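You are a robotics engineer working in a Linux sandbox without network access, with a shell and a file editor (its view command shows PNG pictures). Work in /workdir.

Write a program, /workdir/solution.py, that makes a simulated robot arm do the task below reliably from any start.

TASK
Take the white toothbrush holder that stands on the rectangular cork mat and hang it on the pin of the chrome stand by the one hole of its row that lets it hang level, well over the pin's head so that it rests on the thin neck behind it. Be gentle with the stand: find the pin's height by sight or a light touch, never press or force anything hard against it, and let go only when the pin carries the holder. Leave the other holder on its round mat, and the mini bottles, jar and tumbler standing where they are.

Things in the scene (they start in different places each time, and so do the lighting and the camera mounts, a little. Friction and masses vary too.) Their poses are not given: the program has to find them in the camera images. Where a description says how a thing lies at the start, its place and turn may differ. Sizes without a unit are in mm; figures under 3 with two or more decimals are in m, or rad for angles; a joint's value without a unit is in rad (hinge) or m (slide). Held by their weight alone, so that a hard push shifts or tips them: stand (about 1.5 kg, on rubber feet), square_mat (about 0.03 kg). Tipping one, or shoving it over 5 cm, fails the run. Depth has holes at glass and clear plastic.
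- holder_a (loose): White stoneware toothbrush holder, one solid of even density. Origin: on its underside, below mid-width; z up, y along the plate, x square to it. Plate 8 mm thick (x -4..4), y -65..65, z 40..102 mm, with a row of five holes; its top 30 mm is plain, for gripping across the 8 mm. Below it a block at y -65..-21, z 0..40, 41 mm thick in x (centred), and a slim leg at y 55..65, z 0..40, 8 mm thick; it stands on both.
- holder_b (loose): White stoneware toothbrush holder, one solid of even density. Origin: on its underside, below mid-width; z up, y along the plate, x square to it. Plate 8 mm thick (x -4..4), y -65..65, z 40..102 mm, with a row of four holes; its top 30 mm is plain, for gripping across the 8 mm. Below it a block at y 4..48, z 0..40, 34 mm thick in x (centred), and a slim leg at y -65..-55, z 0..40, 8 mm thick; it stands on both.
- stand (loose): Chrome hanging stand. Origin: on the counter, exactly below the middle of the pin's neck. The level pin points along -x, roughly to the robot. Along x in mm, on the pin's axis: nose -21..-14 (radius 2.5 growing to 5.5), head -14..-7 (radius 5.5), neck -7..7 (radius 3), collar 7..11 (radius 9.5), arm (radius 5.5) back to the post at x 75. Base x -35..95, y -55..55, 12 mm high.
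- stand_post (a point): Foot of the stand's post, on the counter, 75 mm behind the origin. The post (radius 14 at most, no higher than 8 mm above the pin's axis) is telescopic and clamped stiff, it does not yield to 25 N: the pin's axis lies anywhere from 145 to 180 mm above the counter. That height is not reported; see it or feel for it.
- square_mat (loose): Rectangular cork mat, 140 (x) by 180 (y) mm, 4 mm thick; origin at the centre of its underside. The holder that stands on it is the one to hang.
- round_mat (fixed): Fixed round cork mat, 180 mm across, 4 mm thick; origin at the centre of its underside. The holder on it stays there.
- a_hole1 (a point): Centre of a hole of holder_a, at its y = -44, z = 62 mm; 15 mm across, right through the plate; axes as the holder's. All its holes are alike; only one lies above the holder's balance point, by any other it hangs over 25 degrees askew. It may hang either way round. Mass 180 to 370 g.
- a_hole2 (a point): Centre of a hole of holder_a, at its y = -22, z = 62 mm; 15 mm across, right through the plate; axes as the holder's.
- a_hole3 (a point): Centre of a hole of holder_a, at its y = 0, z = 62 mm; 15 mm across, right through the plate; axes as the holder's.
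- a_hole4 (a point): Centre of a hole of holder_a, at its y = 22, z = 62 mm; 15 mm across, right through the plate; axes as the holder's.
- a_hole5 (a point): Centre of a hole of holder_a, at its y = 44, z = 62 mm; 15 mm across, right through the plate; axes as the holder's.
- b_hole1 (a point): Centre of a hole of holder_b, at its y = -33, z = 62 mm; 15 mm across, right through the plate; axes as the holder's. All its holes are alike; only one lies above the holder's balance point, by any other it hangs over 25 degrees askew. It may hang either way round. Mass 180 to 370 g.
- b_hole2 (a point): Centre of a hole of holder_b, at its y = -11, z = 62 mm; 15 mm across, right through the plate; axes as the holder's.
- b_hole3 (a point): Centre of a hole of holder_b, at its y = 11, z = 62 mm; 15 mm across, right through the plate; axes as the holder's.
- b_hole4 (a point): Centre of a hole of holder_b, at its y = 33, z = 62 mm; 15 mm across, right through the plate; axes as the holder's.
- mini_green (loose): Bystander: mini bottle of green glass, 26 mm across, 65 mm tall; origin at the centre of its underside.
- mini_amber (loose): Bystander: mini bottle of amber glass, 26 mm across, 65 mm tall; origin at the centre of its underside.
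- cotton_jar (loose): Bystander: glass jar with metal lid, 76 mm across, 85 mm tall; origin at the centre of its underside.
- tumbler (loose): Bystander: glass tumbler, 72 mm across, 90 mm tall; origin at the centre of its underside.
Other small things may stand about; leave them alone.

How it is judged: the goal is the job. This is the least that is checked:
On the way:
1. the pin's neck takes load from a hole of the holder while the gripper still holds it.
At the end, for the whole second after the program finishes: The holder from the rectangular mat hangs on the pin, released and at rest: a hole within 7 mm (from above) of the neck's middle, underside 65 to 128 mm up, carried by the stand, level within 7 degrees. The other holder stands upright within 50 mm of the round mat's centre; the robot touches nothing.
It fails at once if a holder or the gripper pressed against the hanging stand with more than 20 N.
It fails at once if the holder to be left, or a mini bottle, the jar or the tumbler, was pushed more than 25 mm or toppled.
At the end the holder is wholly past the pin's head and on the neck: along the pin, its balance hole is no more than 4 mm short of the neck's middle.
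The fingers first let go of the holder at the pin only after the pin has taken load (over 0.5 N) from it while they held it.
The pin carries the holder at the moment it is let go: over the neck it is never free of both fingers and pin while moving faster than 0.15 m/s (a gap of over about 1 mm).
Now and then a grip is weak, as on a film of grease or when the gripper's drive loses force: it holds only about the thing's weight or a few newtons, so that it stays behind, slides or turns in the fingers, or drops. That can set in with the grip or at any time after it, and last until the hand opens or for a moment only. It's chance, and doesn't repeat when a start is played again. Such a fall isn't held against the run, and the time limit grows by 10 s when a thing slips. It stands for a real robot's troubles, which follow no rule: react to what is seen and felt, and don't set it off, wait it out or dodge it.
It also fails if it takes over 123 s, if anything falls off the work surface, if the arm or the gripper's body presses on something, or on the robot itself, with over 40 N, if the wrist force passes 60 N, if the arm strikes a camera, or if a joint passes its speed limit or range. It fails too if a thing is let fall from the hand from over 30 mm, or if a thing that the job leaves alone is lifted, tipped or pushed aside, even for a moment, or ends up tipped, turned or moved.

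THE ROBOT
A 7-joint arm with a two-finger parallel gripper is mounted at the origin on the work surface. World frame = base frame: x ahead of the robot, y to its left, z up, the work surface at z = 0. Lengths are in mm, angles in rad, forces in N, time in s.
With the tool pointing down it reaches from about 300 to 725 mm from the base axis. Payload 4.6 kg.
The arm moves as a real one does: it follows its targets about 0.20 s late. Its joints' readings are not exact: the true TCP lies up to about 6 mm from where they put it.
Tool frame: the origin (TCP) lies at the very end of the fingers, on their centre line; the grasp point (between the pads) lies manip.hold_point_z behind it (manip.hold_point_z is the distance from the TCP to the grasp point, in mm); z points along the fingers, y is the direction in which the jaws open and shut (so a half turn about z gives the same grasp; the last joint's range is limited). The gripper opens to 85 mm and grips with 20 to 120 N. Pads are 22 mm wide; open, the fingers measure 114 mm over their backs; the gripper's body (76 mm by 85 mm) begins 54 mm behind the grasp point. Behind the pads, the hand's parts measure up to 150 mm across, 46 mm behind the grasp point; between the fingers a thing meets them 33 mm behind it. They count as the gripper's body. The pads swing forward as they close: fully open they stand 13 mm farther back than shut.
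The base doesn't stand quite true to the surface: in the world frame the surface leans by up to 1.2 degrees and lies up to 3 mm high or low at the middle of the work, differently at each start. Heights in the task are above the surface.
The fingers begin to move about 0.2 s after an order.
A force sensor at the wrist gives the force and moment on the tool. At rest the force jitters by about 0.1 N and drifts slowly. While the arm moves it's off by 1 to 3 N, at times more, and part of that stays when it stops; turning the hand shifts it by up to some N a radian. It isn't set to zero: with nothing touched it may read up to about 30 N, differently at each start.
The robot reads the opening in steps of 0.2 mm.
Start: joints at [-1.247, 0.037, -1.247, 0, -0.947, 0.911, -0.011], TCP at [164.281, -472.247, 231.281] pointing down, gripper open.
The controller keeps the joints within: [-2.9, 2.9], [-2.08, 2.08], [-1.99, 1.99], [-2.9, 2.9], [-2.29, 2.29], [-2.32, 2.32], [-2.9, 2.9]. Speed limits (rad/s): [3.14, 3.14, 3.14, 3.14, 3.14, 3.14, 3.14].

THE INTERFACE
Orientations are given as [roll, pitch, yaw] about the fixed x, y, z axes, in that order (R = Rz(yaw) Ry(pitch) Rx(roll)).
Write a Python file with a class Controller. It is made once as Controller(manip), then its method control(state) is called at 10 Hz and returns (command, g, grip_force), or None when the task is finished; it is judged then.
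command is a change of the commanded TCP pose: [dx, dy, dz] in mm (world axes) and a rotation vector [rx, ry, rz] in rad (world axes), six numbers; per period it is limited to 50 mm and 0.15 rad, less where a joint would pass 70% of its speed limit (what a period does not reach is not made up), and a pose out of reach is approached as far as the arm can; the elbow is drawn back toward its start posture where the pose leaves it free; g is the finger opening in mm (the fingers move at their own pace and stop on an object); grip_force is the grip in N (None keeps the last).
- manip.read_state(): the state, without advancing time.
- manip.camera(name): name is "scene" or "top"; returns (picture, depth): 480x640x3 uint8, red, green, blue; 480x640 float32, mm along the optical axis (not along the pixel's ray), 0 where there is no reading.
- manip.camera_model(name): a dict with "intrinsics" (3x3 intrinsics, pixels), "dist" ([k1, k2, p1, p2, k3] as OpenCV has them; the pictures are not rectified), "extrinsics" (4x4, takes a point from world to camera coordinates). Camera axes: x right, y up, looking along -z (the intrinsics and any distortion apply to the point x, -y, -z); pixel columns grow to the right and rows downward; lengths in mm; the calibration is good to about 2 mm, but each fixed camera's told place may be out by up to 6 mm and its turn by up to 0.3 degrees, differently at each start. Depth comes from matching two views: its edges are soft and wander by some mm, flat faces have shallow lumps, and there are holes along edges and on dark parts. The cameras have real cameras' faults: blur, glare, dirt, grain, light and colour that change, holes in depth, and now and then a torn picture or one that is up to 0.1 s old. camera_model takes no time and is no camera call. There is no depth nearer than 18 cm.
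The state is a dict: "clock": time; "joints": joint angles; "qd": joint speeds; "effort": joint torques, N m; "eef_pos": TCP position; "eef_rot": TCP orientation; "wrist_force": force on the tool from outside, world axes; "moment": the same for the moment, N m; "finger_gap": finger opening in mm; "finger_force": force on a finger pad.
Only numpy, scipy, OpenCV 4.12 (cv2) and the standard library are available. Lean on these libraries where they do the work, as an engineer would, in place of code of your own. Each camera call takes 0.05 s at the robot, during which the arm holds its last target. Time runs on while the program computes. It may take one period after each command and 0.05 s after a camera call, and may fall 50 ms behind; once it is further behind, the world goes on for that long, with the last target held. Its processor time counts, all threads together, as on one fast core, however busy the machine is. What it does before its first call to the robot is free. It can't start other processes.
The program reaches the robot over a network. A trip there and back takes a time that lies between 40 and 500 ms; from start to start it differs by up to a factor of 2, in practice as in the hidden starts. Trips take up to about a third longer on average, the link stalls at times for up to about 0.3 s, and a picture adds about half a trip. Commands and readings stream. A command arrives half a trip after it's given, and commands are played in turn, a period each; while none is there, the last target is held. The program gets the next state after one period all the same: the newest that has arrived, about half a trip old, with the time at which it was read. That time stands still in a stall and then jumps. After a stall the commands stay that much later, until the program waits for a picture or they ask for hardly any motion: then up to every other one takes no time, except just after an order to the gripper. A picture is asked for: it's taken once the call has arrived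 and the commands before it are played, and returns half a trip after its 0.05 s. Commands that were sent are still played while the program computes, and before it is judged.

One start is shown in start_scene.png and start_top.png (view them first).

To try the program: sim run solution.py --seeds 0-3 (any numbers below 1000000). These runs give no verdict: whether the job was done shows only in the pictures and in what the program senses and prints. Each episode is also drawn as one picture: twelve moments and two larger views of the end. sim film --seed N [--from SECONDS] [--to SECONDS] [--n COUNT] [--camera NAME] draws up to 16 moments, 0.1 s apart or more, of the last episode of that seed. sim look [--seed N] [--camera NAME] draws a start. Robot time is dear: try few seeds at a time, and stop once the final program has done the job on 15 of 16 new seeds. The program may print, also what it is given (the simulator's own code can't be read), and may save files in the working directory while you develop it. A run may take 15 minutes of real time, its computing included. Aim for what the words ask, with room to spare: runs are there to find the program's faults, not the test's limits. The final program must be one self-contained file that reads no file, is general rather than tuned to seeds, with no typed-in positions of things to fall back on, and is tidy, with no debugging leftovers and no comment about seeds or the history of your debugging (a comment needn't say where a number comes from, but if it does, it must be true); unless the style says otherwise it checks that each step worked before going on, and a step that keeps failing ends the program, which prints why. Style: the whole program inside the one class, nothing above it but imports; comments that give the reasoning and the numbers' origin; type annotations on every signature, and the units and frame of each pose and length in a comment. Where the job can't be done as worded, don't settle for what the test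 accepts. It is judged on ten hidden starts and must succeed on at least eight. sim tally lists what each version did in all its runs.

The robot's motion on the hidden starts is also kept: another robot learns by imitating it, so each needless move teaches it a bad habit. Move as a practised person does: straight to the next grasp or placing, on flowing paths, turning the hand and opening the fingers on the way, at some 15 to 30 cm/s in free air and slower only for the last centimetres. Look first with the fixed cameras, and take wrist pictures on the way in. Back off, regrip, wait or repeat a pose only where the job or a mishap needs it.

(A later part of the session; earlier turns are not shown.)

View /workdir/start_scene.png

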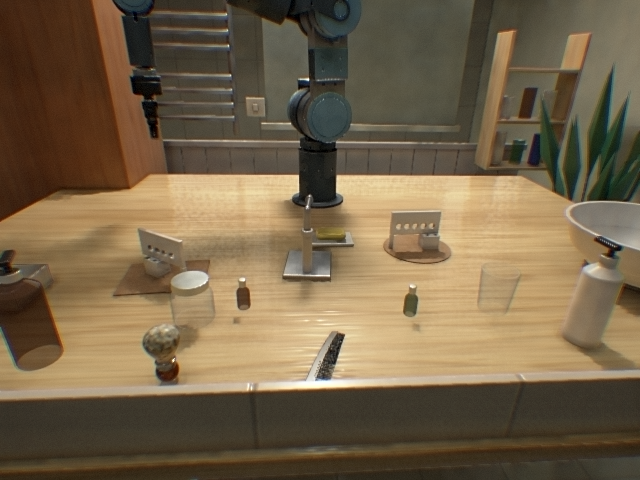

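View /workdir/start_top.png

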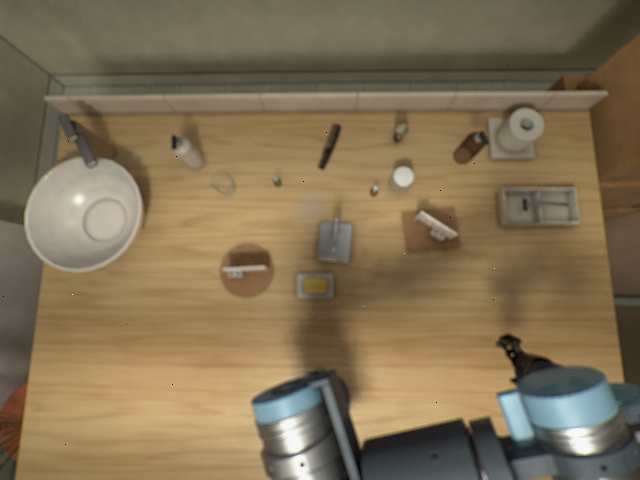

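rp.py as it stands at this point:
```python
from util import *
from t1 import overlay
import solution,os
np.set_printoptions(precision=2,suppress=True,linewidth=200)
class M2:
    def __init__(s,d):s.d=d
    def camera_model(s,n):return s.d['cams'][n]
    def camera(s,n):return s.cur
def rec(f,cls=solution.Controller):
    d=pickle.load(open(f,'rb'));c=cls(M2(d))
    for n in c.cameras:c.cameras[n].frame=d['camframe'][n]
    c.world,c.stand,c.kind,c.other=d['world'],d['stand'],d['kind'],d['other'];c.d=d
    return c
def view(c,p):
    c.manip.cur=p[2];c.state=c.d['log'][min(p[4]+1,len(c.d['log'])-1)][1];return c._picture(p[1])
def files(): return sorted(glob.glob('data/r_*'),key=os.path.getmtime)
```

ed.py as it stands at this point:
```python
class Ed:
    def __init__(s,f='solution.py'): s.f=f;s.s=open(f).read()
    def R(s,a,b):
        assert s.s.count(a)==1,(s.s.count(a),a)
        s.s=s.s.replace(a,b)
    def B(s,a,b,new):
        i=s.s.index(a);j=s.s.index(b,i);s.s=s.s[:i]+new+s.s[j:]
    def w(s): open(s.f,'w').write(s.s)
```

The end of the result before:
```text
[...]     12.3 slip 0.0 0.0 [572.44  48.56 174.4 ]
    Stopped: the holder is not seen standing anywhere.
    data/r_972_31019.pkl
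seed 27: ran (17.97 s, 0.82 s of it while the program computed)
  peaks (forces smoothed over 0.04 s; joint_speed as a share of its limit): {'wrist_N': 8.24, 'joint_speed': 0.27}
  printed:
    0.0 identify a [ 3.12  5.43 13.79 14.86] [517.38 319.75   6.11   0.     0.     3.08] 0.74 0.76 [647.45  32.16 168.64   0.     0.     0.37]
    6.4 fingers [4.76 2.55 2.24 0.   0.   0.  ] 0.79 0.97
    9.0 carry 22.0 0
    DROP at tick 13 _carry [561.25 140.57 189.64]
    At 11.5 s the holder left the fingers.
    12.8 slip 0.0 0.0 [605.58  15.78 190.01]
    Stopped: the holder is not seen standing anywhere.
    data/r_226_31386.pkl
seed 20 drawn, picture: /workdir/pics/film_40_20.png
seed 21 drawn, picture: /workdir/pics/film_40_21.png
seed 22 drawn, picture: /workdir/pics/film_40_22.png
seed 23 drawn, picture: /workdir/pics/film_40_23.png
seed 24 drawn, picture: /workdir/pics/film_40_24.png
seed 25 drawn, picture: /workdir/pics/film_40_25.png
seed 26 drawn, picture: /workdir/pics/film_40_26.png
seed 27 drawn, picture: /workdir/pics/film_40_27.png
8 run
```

```bash
cd /workdir; cat > t13.py <<'E'
from rp import *
import sys
t=[]
for f in sys.argv[1:]:
    c=rec(f);p=[p for p in c.d['pics'] if p[1]=='scene'][-1];v=view(c,p);q=c.d['pics'][0]
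    cam=v.camera;P=c._apply(cam.frame,cam.rays*v.depth[...,None])
    a=p[2][0][170:310,180:480,::-1].astype(float);a=np.clip(a*130/a.mean(),0,255).astype(np.uint8)
    t.append(cv2.resize(np.hstack([a,cm(P[...,2],-5,110,v.depth>0)[170:310,180:480]]),None,fx=3,fy=3,interpolation=cv2.INTER_LINEAR))
cv2.imwrite('pics/a.png',np.vstack(t[:3]));cv2.imwrite('pics/b.png',np.vstack(t[3:]))
E
python3 t13.py data/r_5301* data/r_6202* data/r_2560* data/r_872* data/r_972* data/r_226_*
```

View /workdir/pics/a.png

View /workdir/pics/b.png

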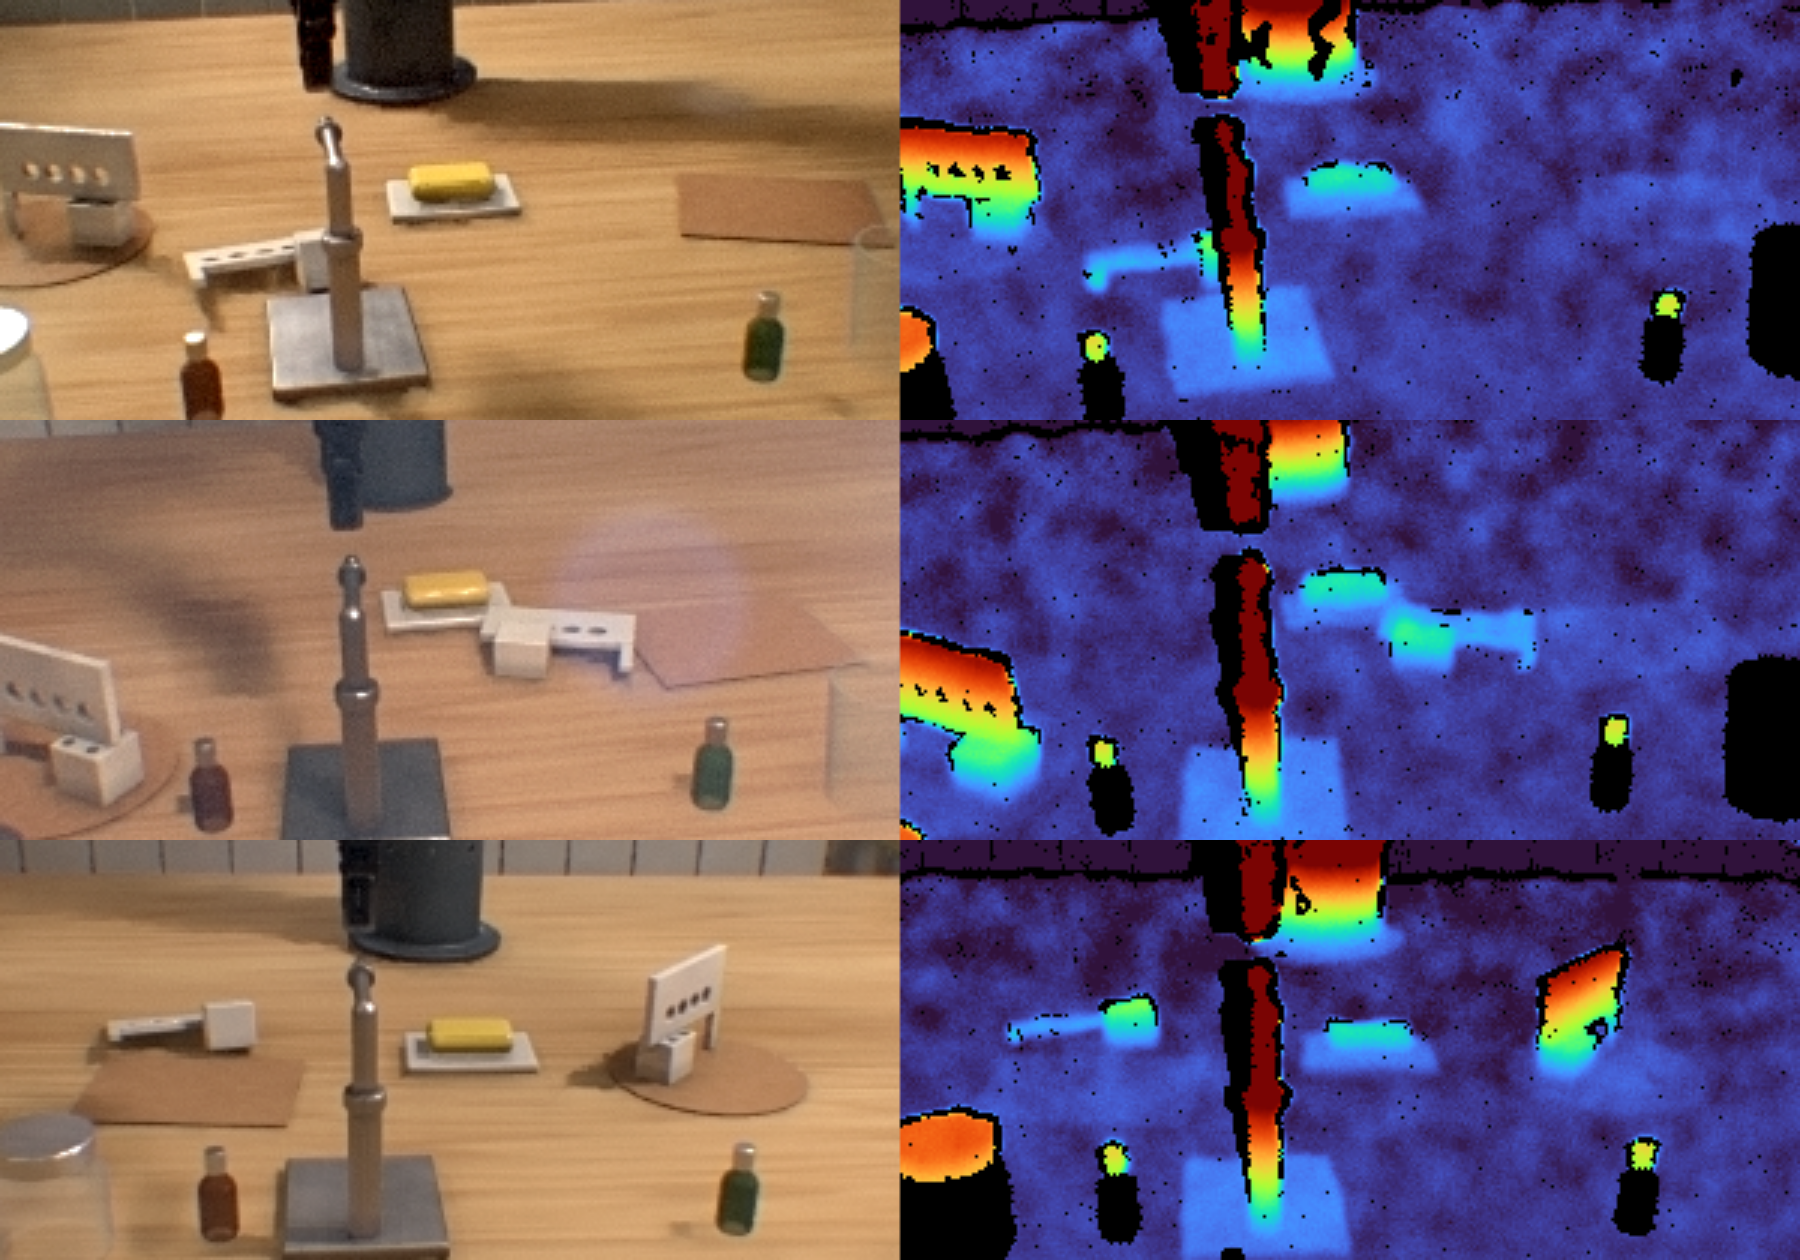

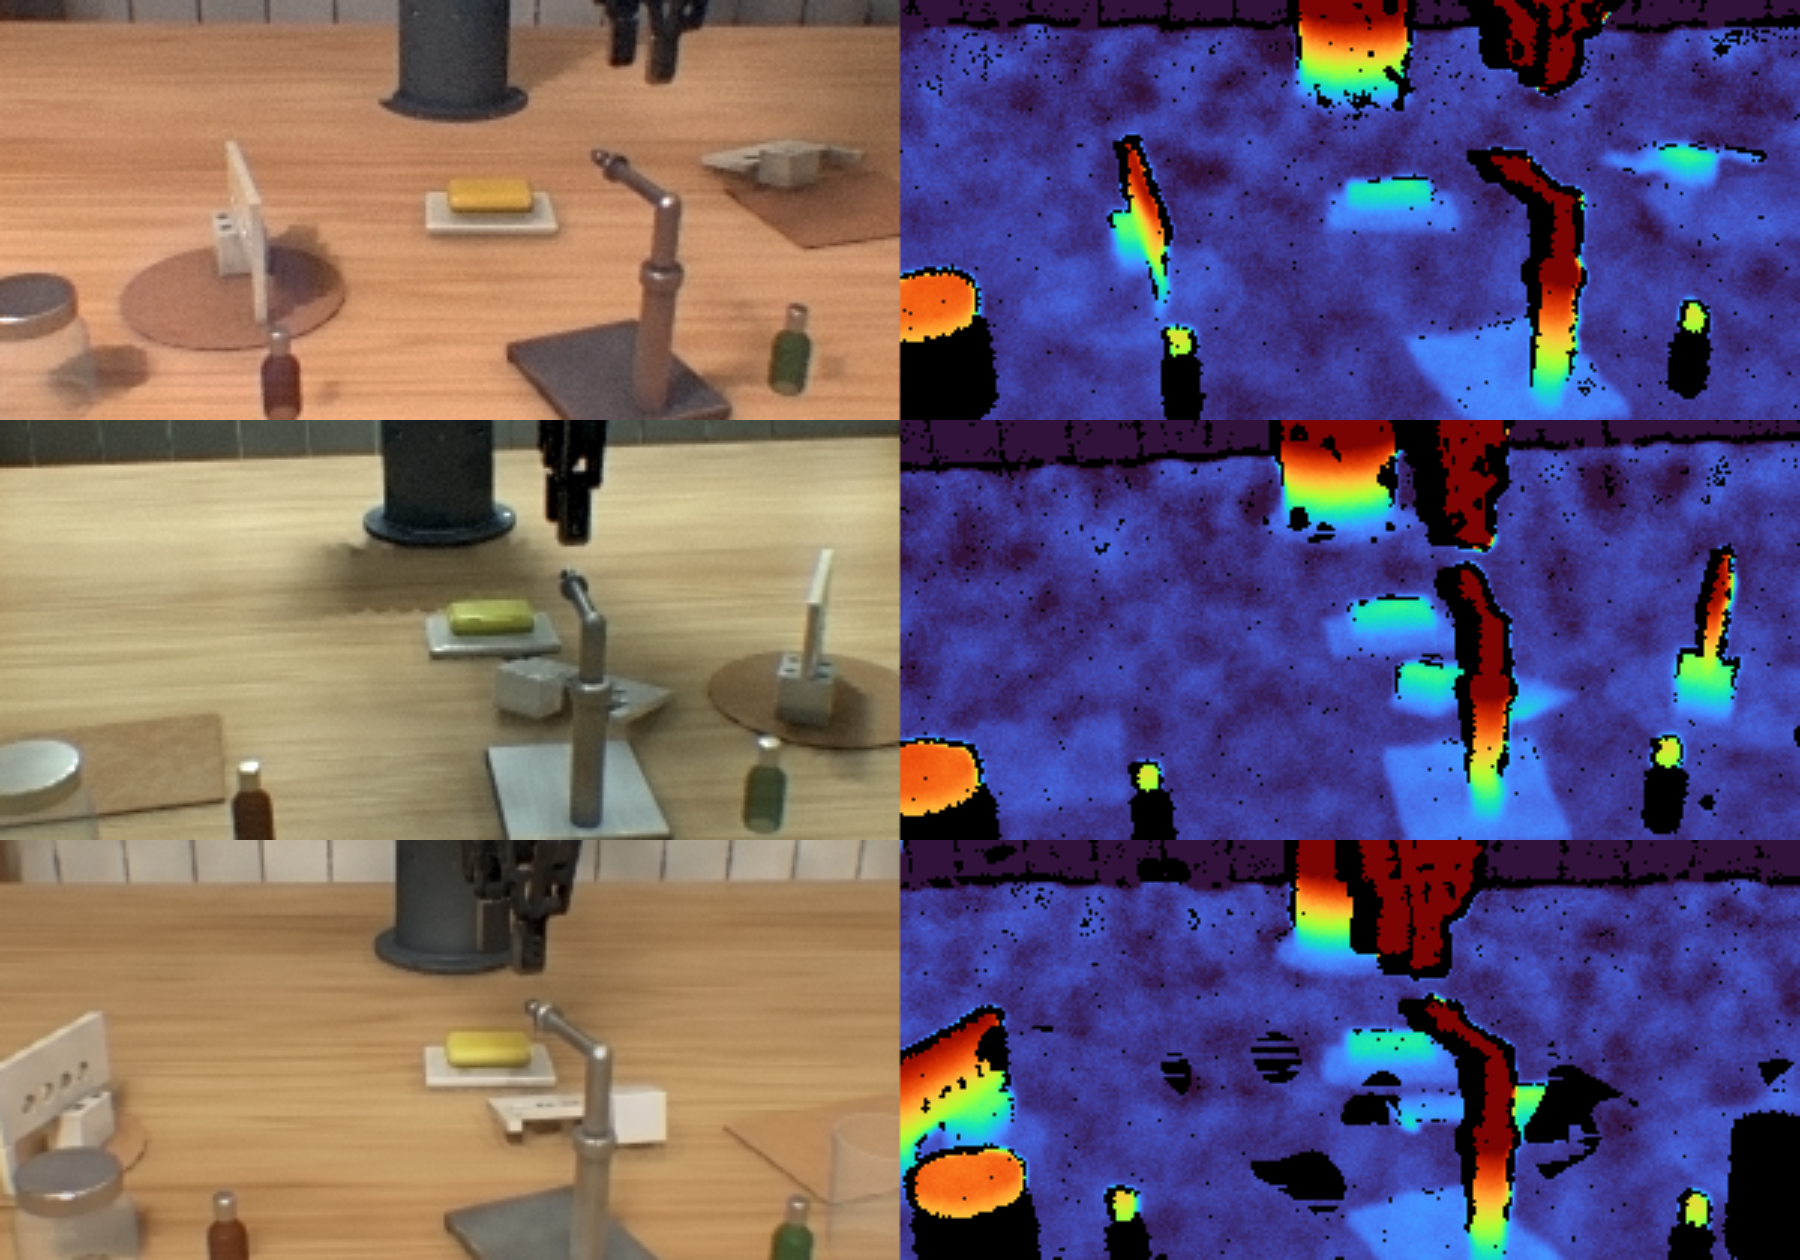

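```bash
cd /workdir; export OMP_NUM_THREADS=1 OPENBLAS_NUM_THREADS=1; python3 - <<'E'
from ed import Ed
e=Ed()
e.R("from scipy.spatial import cKDTree","from scipy.optimize import least_squares\nfrom scipy.spatial import cKDTree")
e.R("        self.other = np.zeros(6)  # pose of the holder that stays\n","        self.other = np.zeros(6)  # pose of the holder that stays\n        self.home = np.zeros(6)  # pose in which the holder to hang was found\n        self.scenery = np.zeros((0, 3))  # points seen at the start on everything else that stands up\n")
e.R('''            if holder is not None:
                return holder
''','''            if holder is not None:
                self.home = holder
                points = self._cloud(views[0])
                points = points[(points[:, 2] > 6) & (points[:, 2] < 200) & (np.hypot(*points[:, :2].T) < 900)]
                self.scenery = points[self._distance(self._frame(holder), points) > 15]
                return holder
''')
e.R("                misfit = sum(self._misfit(view, kind, fit.pose) for view in views)\n","                frame = self._frame(fit.pose)\n                lower_half = self._apply(frame, self._box((-25, 25), (-70, 70), (0, 50)))  # where the kinds differ\n                misfit = sum(self._misfit(view, kind, frame, lower_half) for view in views)\n")
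e.B("    def _misfit","        (left, top)",'''    def _distance(self, holder: np.ndarray, points: np.ndarray) -> np.ndarray:
        """How far points are outside the holder to hang, at a frame (negative inside)."""
        spans = np.array(self._boxes(self.kind), float)
        beyond = abs(self._apply(np.linalg.inv(holder), points)[:, None] - spans.mean(axis=2)) - np.ptp(spans, axis=2) / 2
        return (np.linalg.norm(np.maximum(beyond, 0), axis=2) + np.minimum(beyond.max(axis=2), 0)).min(axis=1)

    def _find_fallen(self, view: SimpleNamespace) -> np.ndarray | None:
        """The frame of the holder lying on a face, where it rests on the block and the plate's top edge."""
        points = self._cloud(view)
        points = points[(points[:, 2] > 8) & (points[:, 2] < 65) & (np.hypot(*points[:, :2].T) < 800)]
        points = points[cKDTree(self.scenery).query(points, distance_upper_bound=20)[0] > 12]
        # The block is the thickest crowd of new points over 25 mm up.
        high = points[points[:, 2] > 25]
        if len(high) < 30:
            return None
        crowd = high[cKDTree(high).query_ball_point(high, 25, return_length=True).argmax()]
        points = points[np.linalg.norm(points - crowd, axis=1) < 135]
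        points = points[::1 + len(points) // 400]
        shape = self.HOLDERS[self.kind]
        block = np.array([0, np.mean(shape.block), 20])
        tilt = np.pi / 2 + np.arctan2(shape.half - 4, 62)
        centre = np.r_[crowd[:2] - 12 * (view.camera.frame[:2, 3] - crowd[:2]) / np.linalg.norm(view.camera.frame[:2, 3] - crowd[:2]),
                       shape.half + 6]

        def lying(start: Rotation, change: np.ndarray) -> np.ndarray:
            """The frame with the block's middle shifted (mm) and turned (rotation vector, 0.01 rad)."""
            frame = np.eye(4)
            frame[:3, :3] = (Rotation.from_rotvec(change[3:] / 100) * start).as_matrix()
            return self._shifted(frame, centre + change[:3] - frame[:3, :3] @ block)

        def errors(change: np.ndarray, start: Rotation) -> np.ndarray:
            return np.r_[self._distance(lying(start, change), points), change * [0.1, 0.1, 0.7, 0.5, 0.5, 0.05]]

        starts = [Rotation.from_euler("yz", [side * tilt, yaw]) for side in (-1, 1) for yaw in np.radians(range(0, 360, 20))]
        starts.sort(key=lambda start: np.minimum(abs(errors(np.zeros(6), start)), 20).sum())
        frames = [lying(start, least_squares(errors, np.zeros(6), args=(start,), loss="soft_l1", f_scale=2, max_nfev=15).x)
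                  for start in starts[:10]]
        region = self._box((-120, 120), (-120, 120), (0, 50)) + [*centre[:2], 0]
        frame = min(frames, key=lambda frame: self._misfit(view, self.kind, frame, region))
        share = np.mean(abs(self._distance(frame, points)) < 5)
        self.note('fallen', self._pose(frame), share, len(points), np.sort([self._misfit(view, self.kind, f, region) for f in frames]))
        return frame if share > 0.6 else None

    def _misfit(self, view: SimpleNamespace, kind: str, frame: np.ndarray, region: np.ndarray) -> float:
        """The mean depth error (mm) for a holder at a frame, over the pixels that a region's corners span."""
        camera = view.camera
        corners = self._project(view, region)[0]
''')
e.R("expected = (pose[2] - camera.frame[2, 3]) / rays[:, 2]","expected = (2 - camera.frame[2, 3]) / rays[:, 2]  # between counter and mat")
e.w()
E
cat > t14.py <<'E'
from rp import *
import sys,time
t=[]
for f in sys.argv[1:]:
    d=pickle.load(open(f,'rb'))
    class M(M2):
        def camera(s,n): return [p for p in d['pics'] if p[1]==n][0][2]
    c=solution.Controller(M(d));c._survey();c.manip=M2(d);c.d=d;c.note=print
    row=[]
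    for p in [p for p in d['pics'] if p[1]=='scene'][-2:]:
        v=view(c,p);t0=time.process_time();F=c._find_fallen(v);print(time.process_time()-t0)
        a=p[2][0][...,::-1].astype(float);a=np.clip(a*110/a.mean(),0,255).astype(np.uint8)
        if F is None: row.append(np.zeros((300,450,3),np.uint8));continue
        u,w=c._project(v,c._apply(F,np.array([[0,0,50.]])))[0][0].astype(int)
        a=cv2.resize(a[w-30:w+30,u-45:u+45],None,fx=5,fy=5,interpolation=cv2.INTER_CUBIC)
        for b in c._boxes(c.kind):
            q=np.rint((c._project(v,c._apply(F,c._box(*b)))[0]-[u-45,w-30]+.5)*5).astype(int)
            for i in range(8):
                for k in(1,2,4):
                    if not i&k:cv2.line(a,tuple(q[i]),tuple(q[i+k]),(0,255,0))
        row.append(a)
    t.append(np.hstack(row))
cv2.imwrite('pics/a.png',np.vstack([np.hstack(t[i:i+2]) for i in range(0,len(t),2)]))
E
python3 t14.py data/r_5301* data/r_6202* data/r_2560* data/r_872* data/r_972* data/r_226_*
```

View /workdir/pics/a.png

```text
fallen [ 526.76 -139.39   26.14   -3.08    1.35    0.24] 0.9466019417475728 206 [10.19 10.56 10.56 10.56 10.95 11.   11.63 11.82 11.82 11.89]
0.31902858700000003
fallen [ 527.47 -139.01   26.75    3.13    1.36    0.17] 0.944954128440367 218 [10.2  10.39 10.57 10.64 10.86 11.29 11.57 11.85 12.02 12.04]
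0.32971499399999993
fallen [506.36  87.59  17.3    2.08   1.52  -1.33] 0.9644670050761421 394 [6.86 6.86 6.86 6.87 6.87 8.11 8.12 8.14 8.16 8.16]
0.386384262
fallen [506.42  88.29  17.69   2.     1.52  -1.41] 0.9444444444444444 270 [6.49 6.49 6.49 6.49 6.49 7.68 7.69 7.73 7.74 7.74]
0.35045887500000017
fallen [ 354.29 -238.38   25.31   -2.94    1.37    0.39] 0.9455587392550143 349 [ 8.85  8.85  8.86  8.86  8.86  9.54  9.57  9.58 10.13 10.22]
0.30841541200000044
fallen [ 354.88 -238.65   26.26   -3.      1.34    0.31] 0.9491017964071856 334 [7.68 7.68 7.68 7.68 7.79 8.37 8.38 8.39 8.39 8.47]
0.29842526600000063
fallen [282.84 355.05  24.4   -3.11   1.38   0.56] 0.8985074626865671 335 [6.57 6.57 6.57 6.57 6.58 6.62 7.05 7.05 7.06 7.42]
0.31137733
fallen [286.26 355.24  24.16  -3.11   1.39   0.52] 0.8994082840236687 338 [6.77 6.77 6.77 6.77 7.08 7.18 7.2  7.23 7.53 7.56]
0.3040285530000002
fallen [534.41  46.41  23.32   3.09   1.39  -0.7 ] 0.9626556016597511 241 [ 8.91  8.91  8.91  9.1   9.1   9.1   9.29  9.41  9.54 10.48]
0.33006009300000017
fallen [534.45  45.18  24.9   -3.07   1.37  -0.6 ] 0.9583333333333334 240 [ 8.91  8.91  8.91  8.91  9.13  9.14  9.14 10.27 10.39 10.4 ]
0.32882637399999926
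fallen [529.05  91.4   29.15  -3.02   1.32   0.21] 0.92 250 [8.24 8.24 8.25 8.25 8.63 8.63 8.82 8.88 9.1  9.22]
0.3171347779999998
fallen [531.13  89.58  28.22  -3.05   1.35   0.19] 0.8902077151335311 337 [ 9.18  9.18  9.18  9.19  9.48  9.62  9.62  9.78 10.03 10.15]
0.33706134999999904
```

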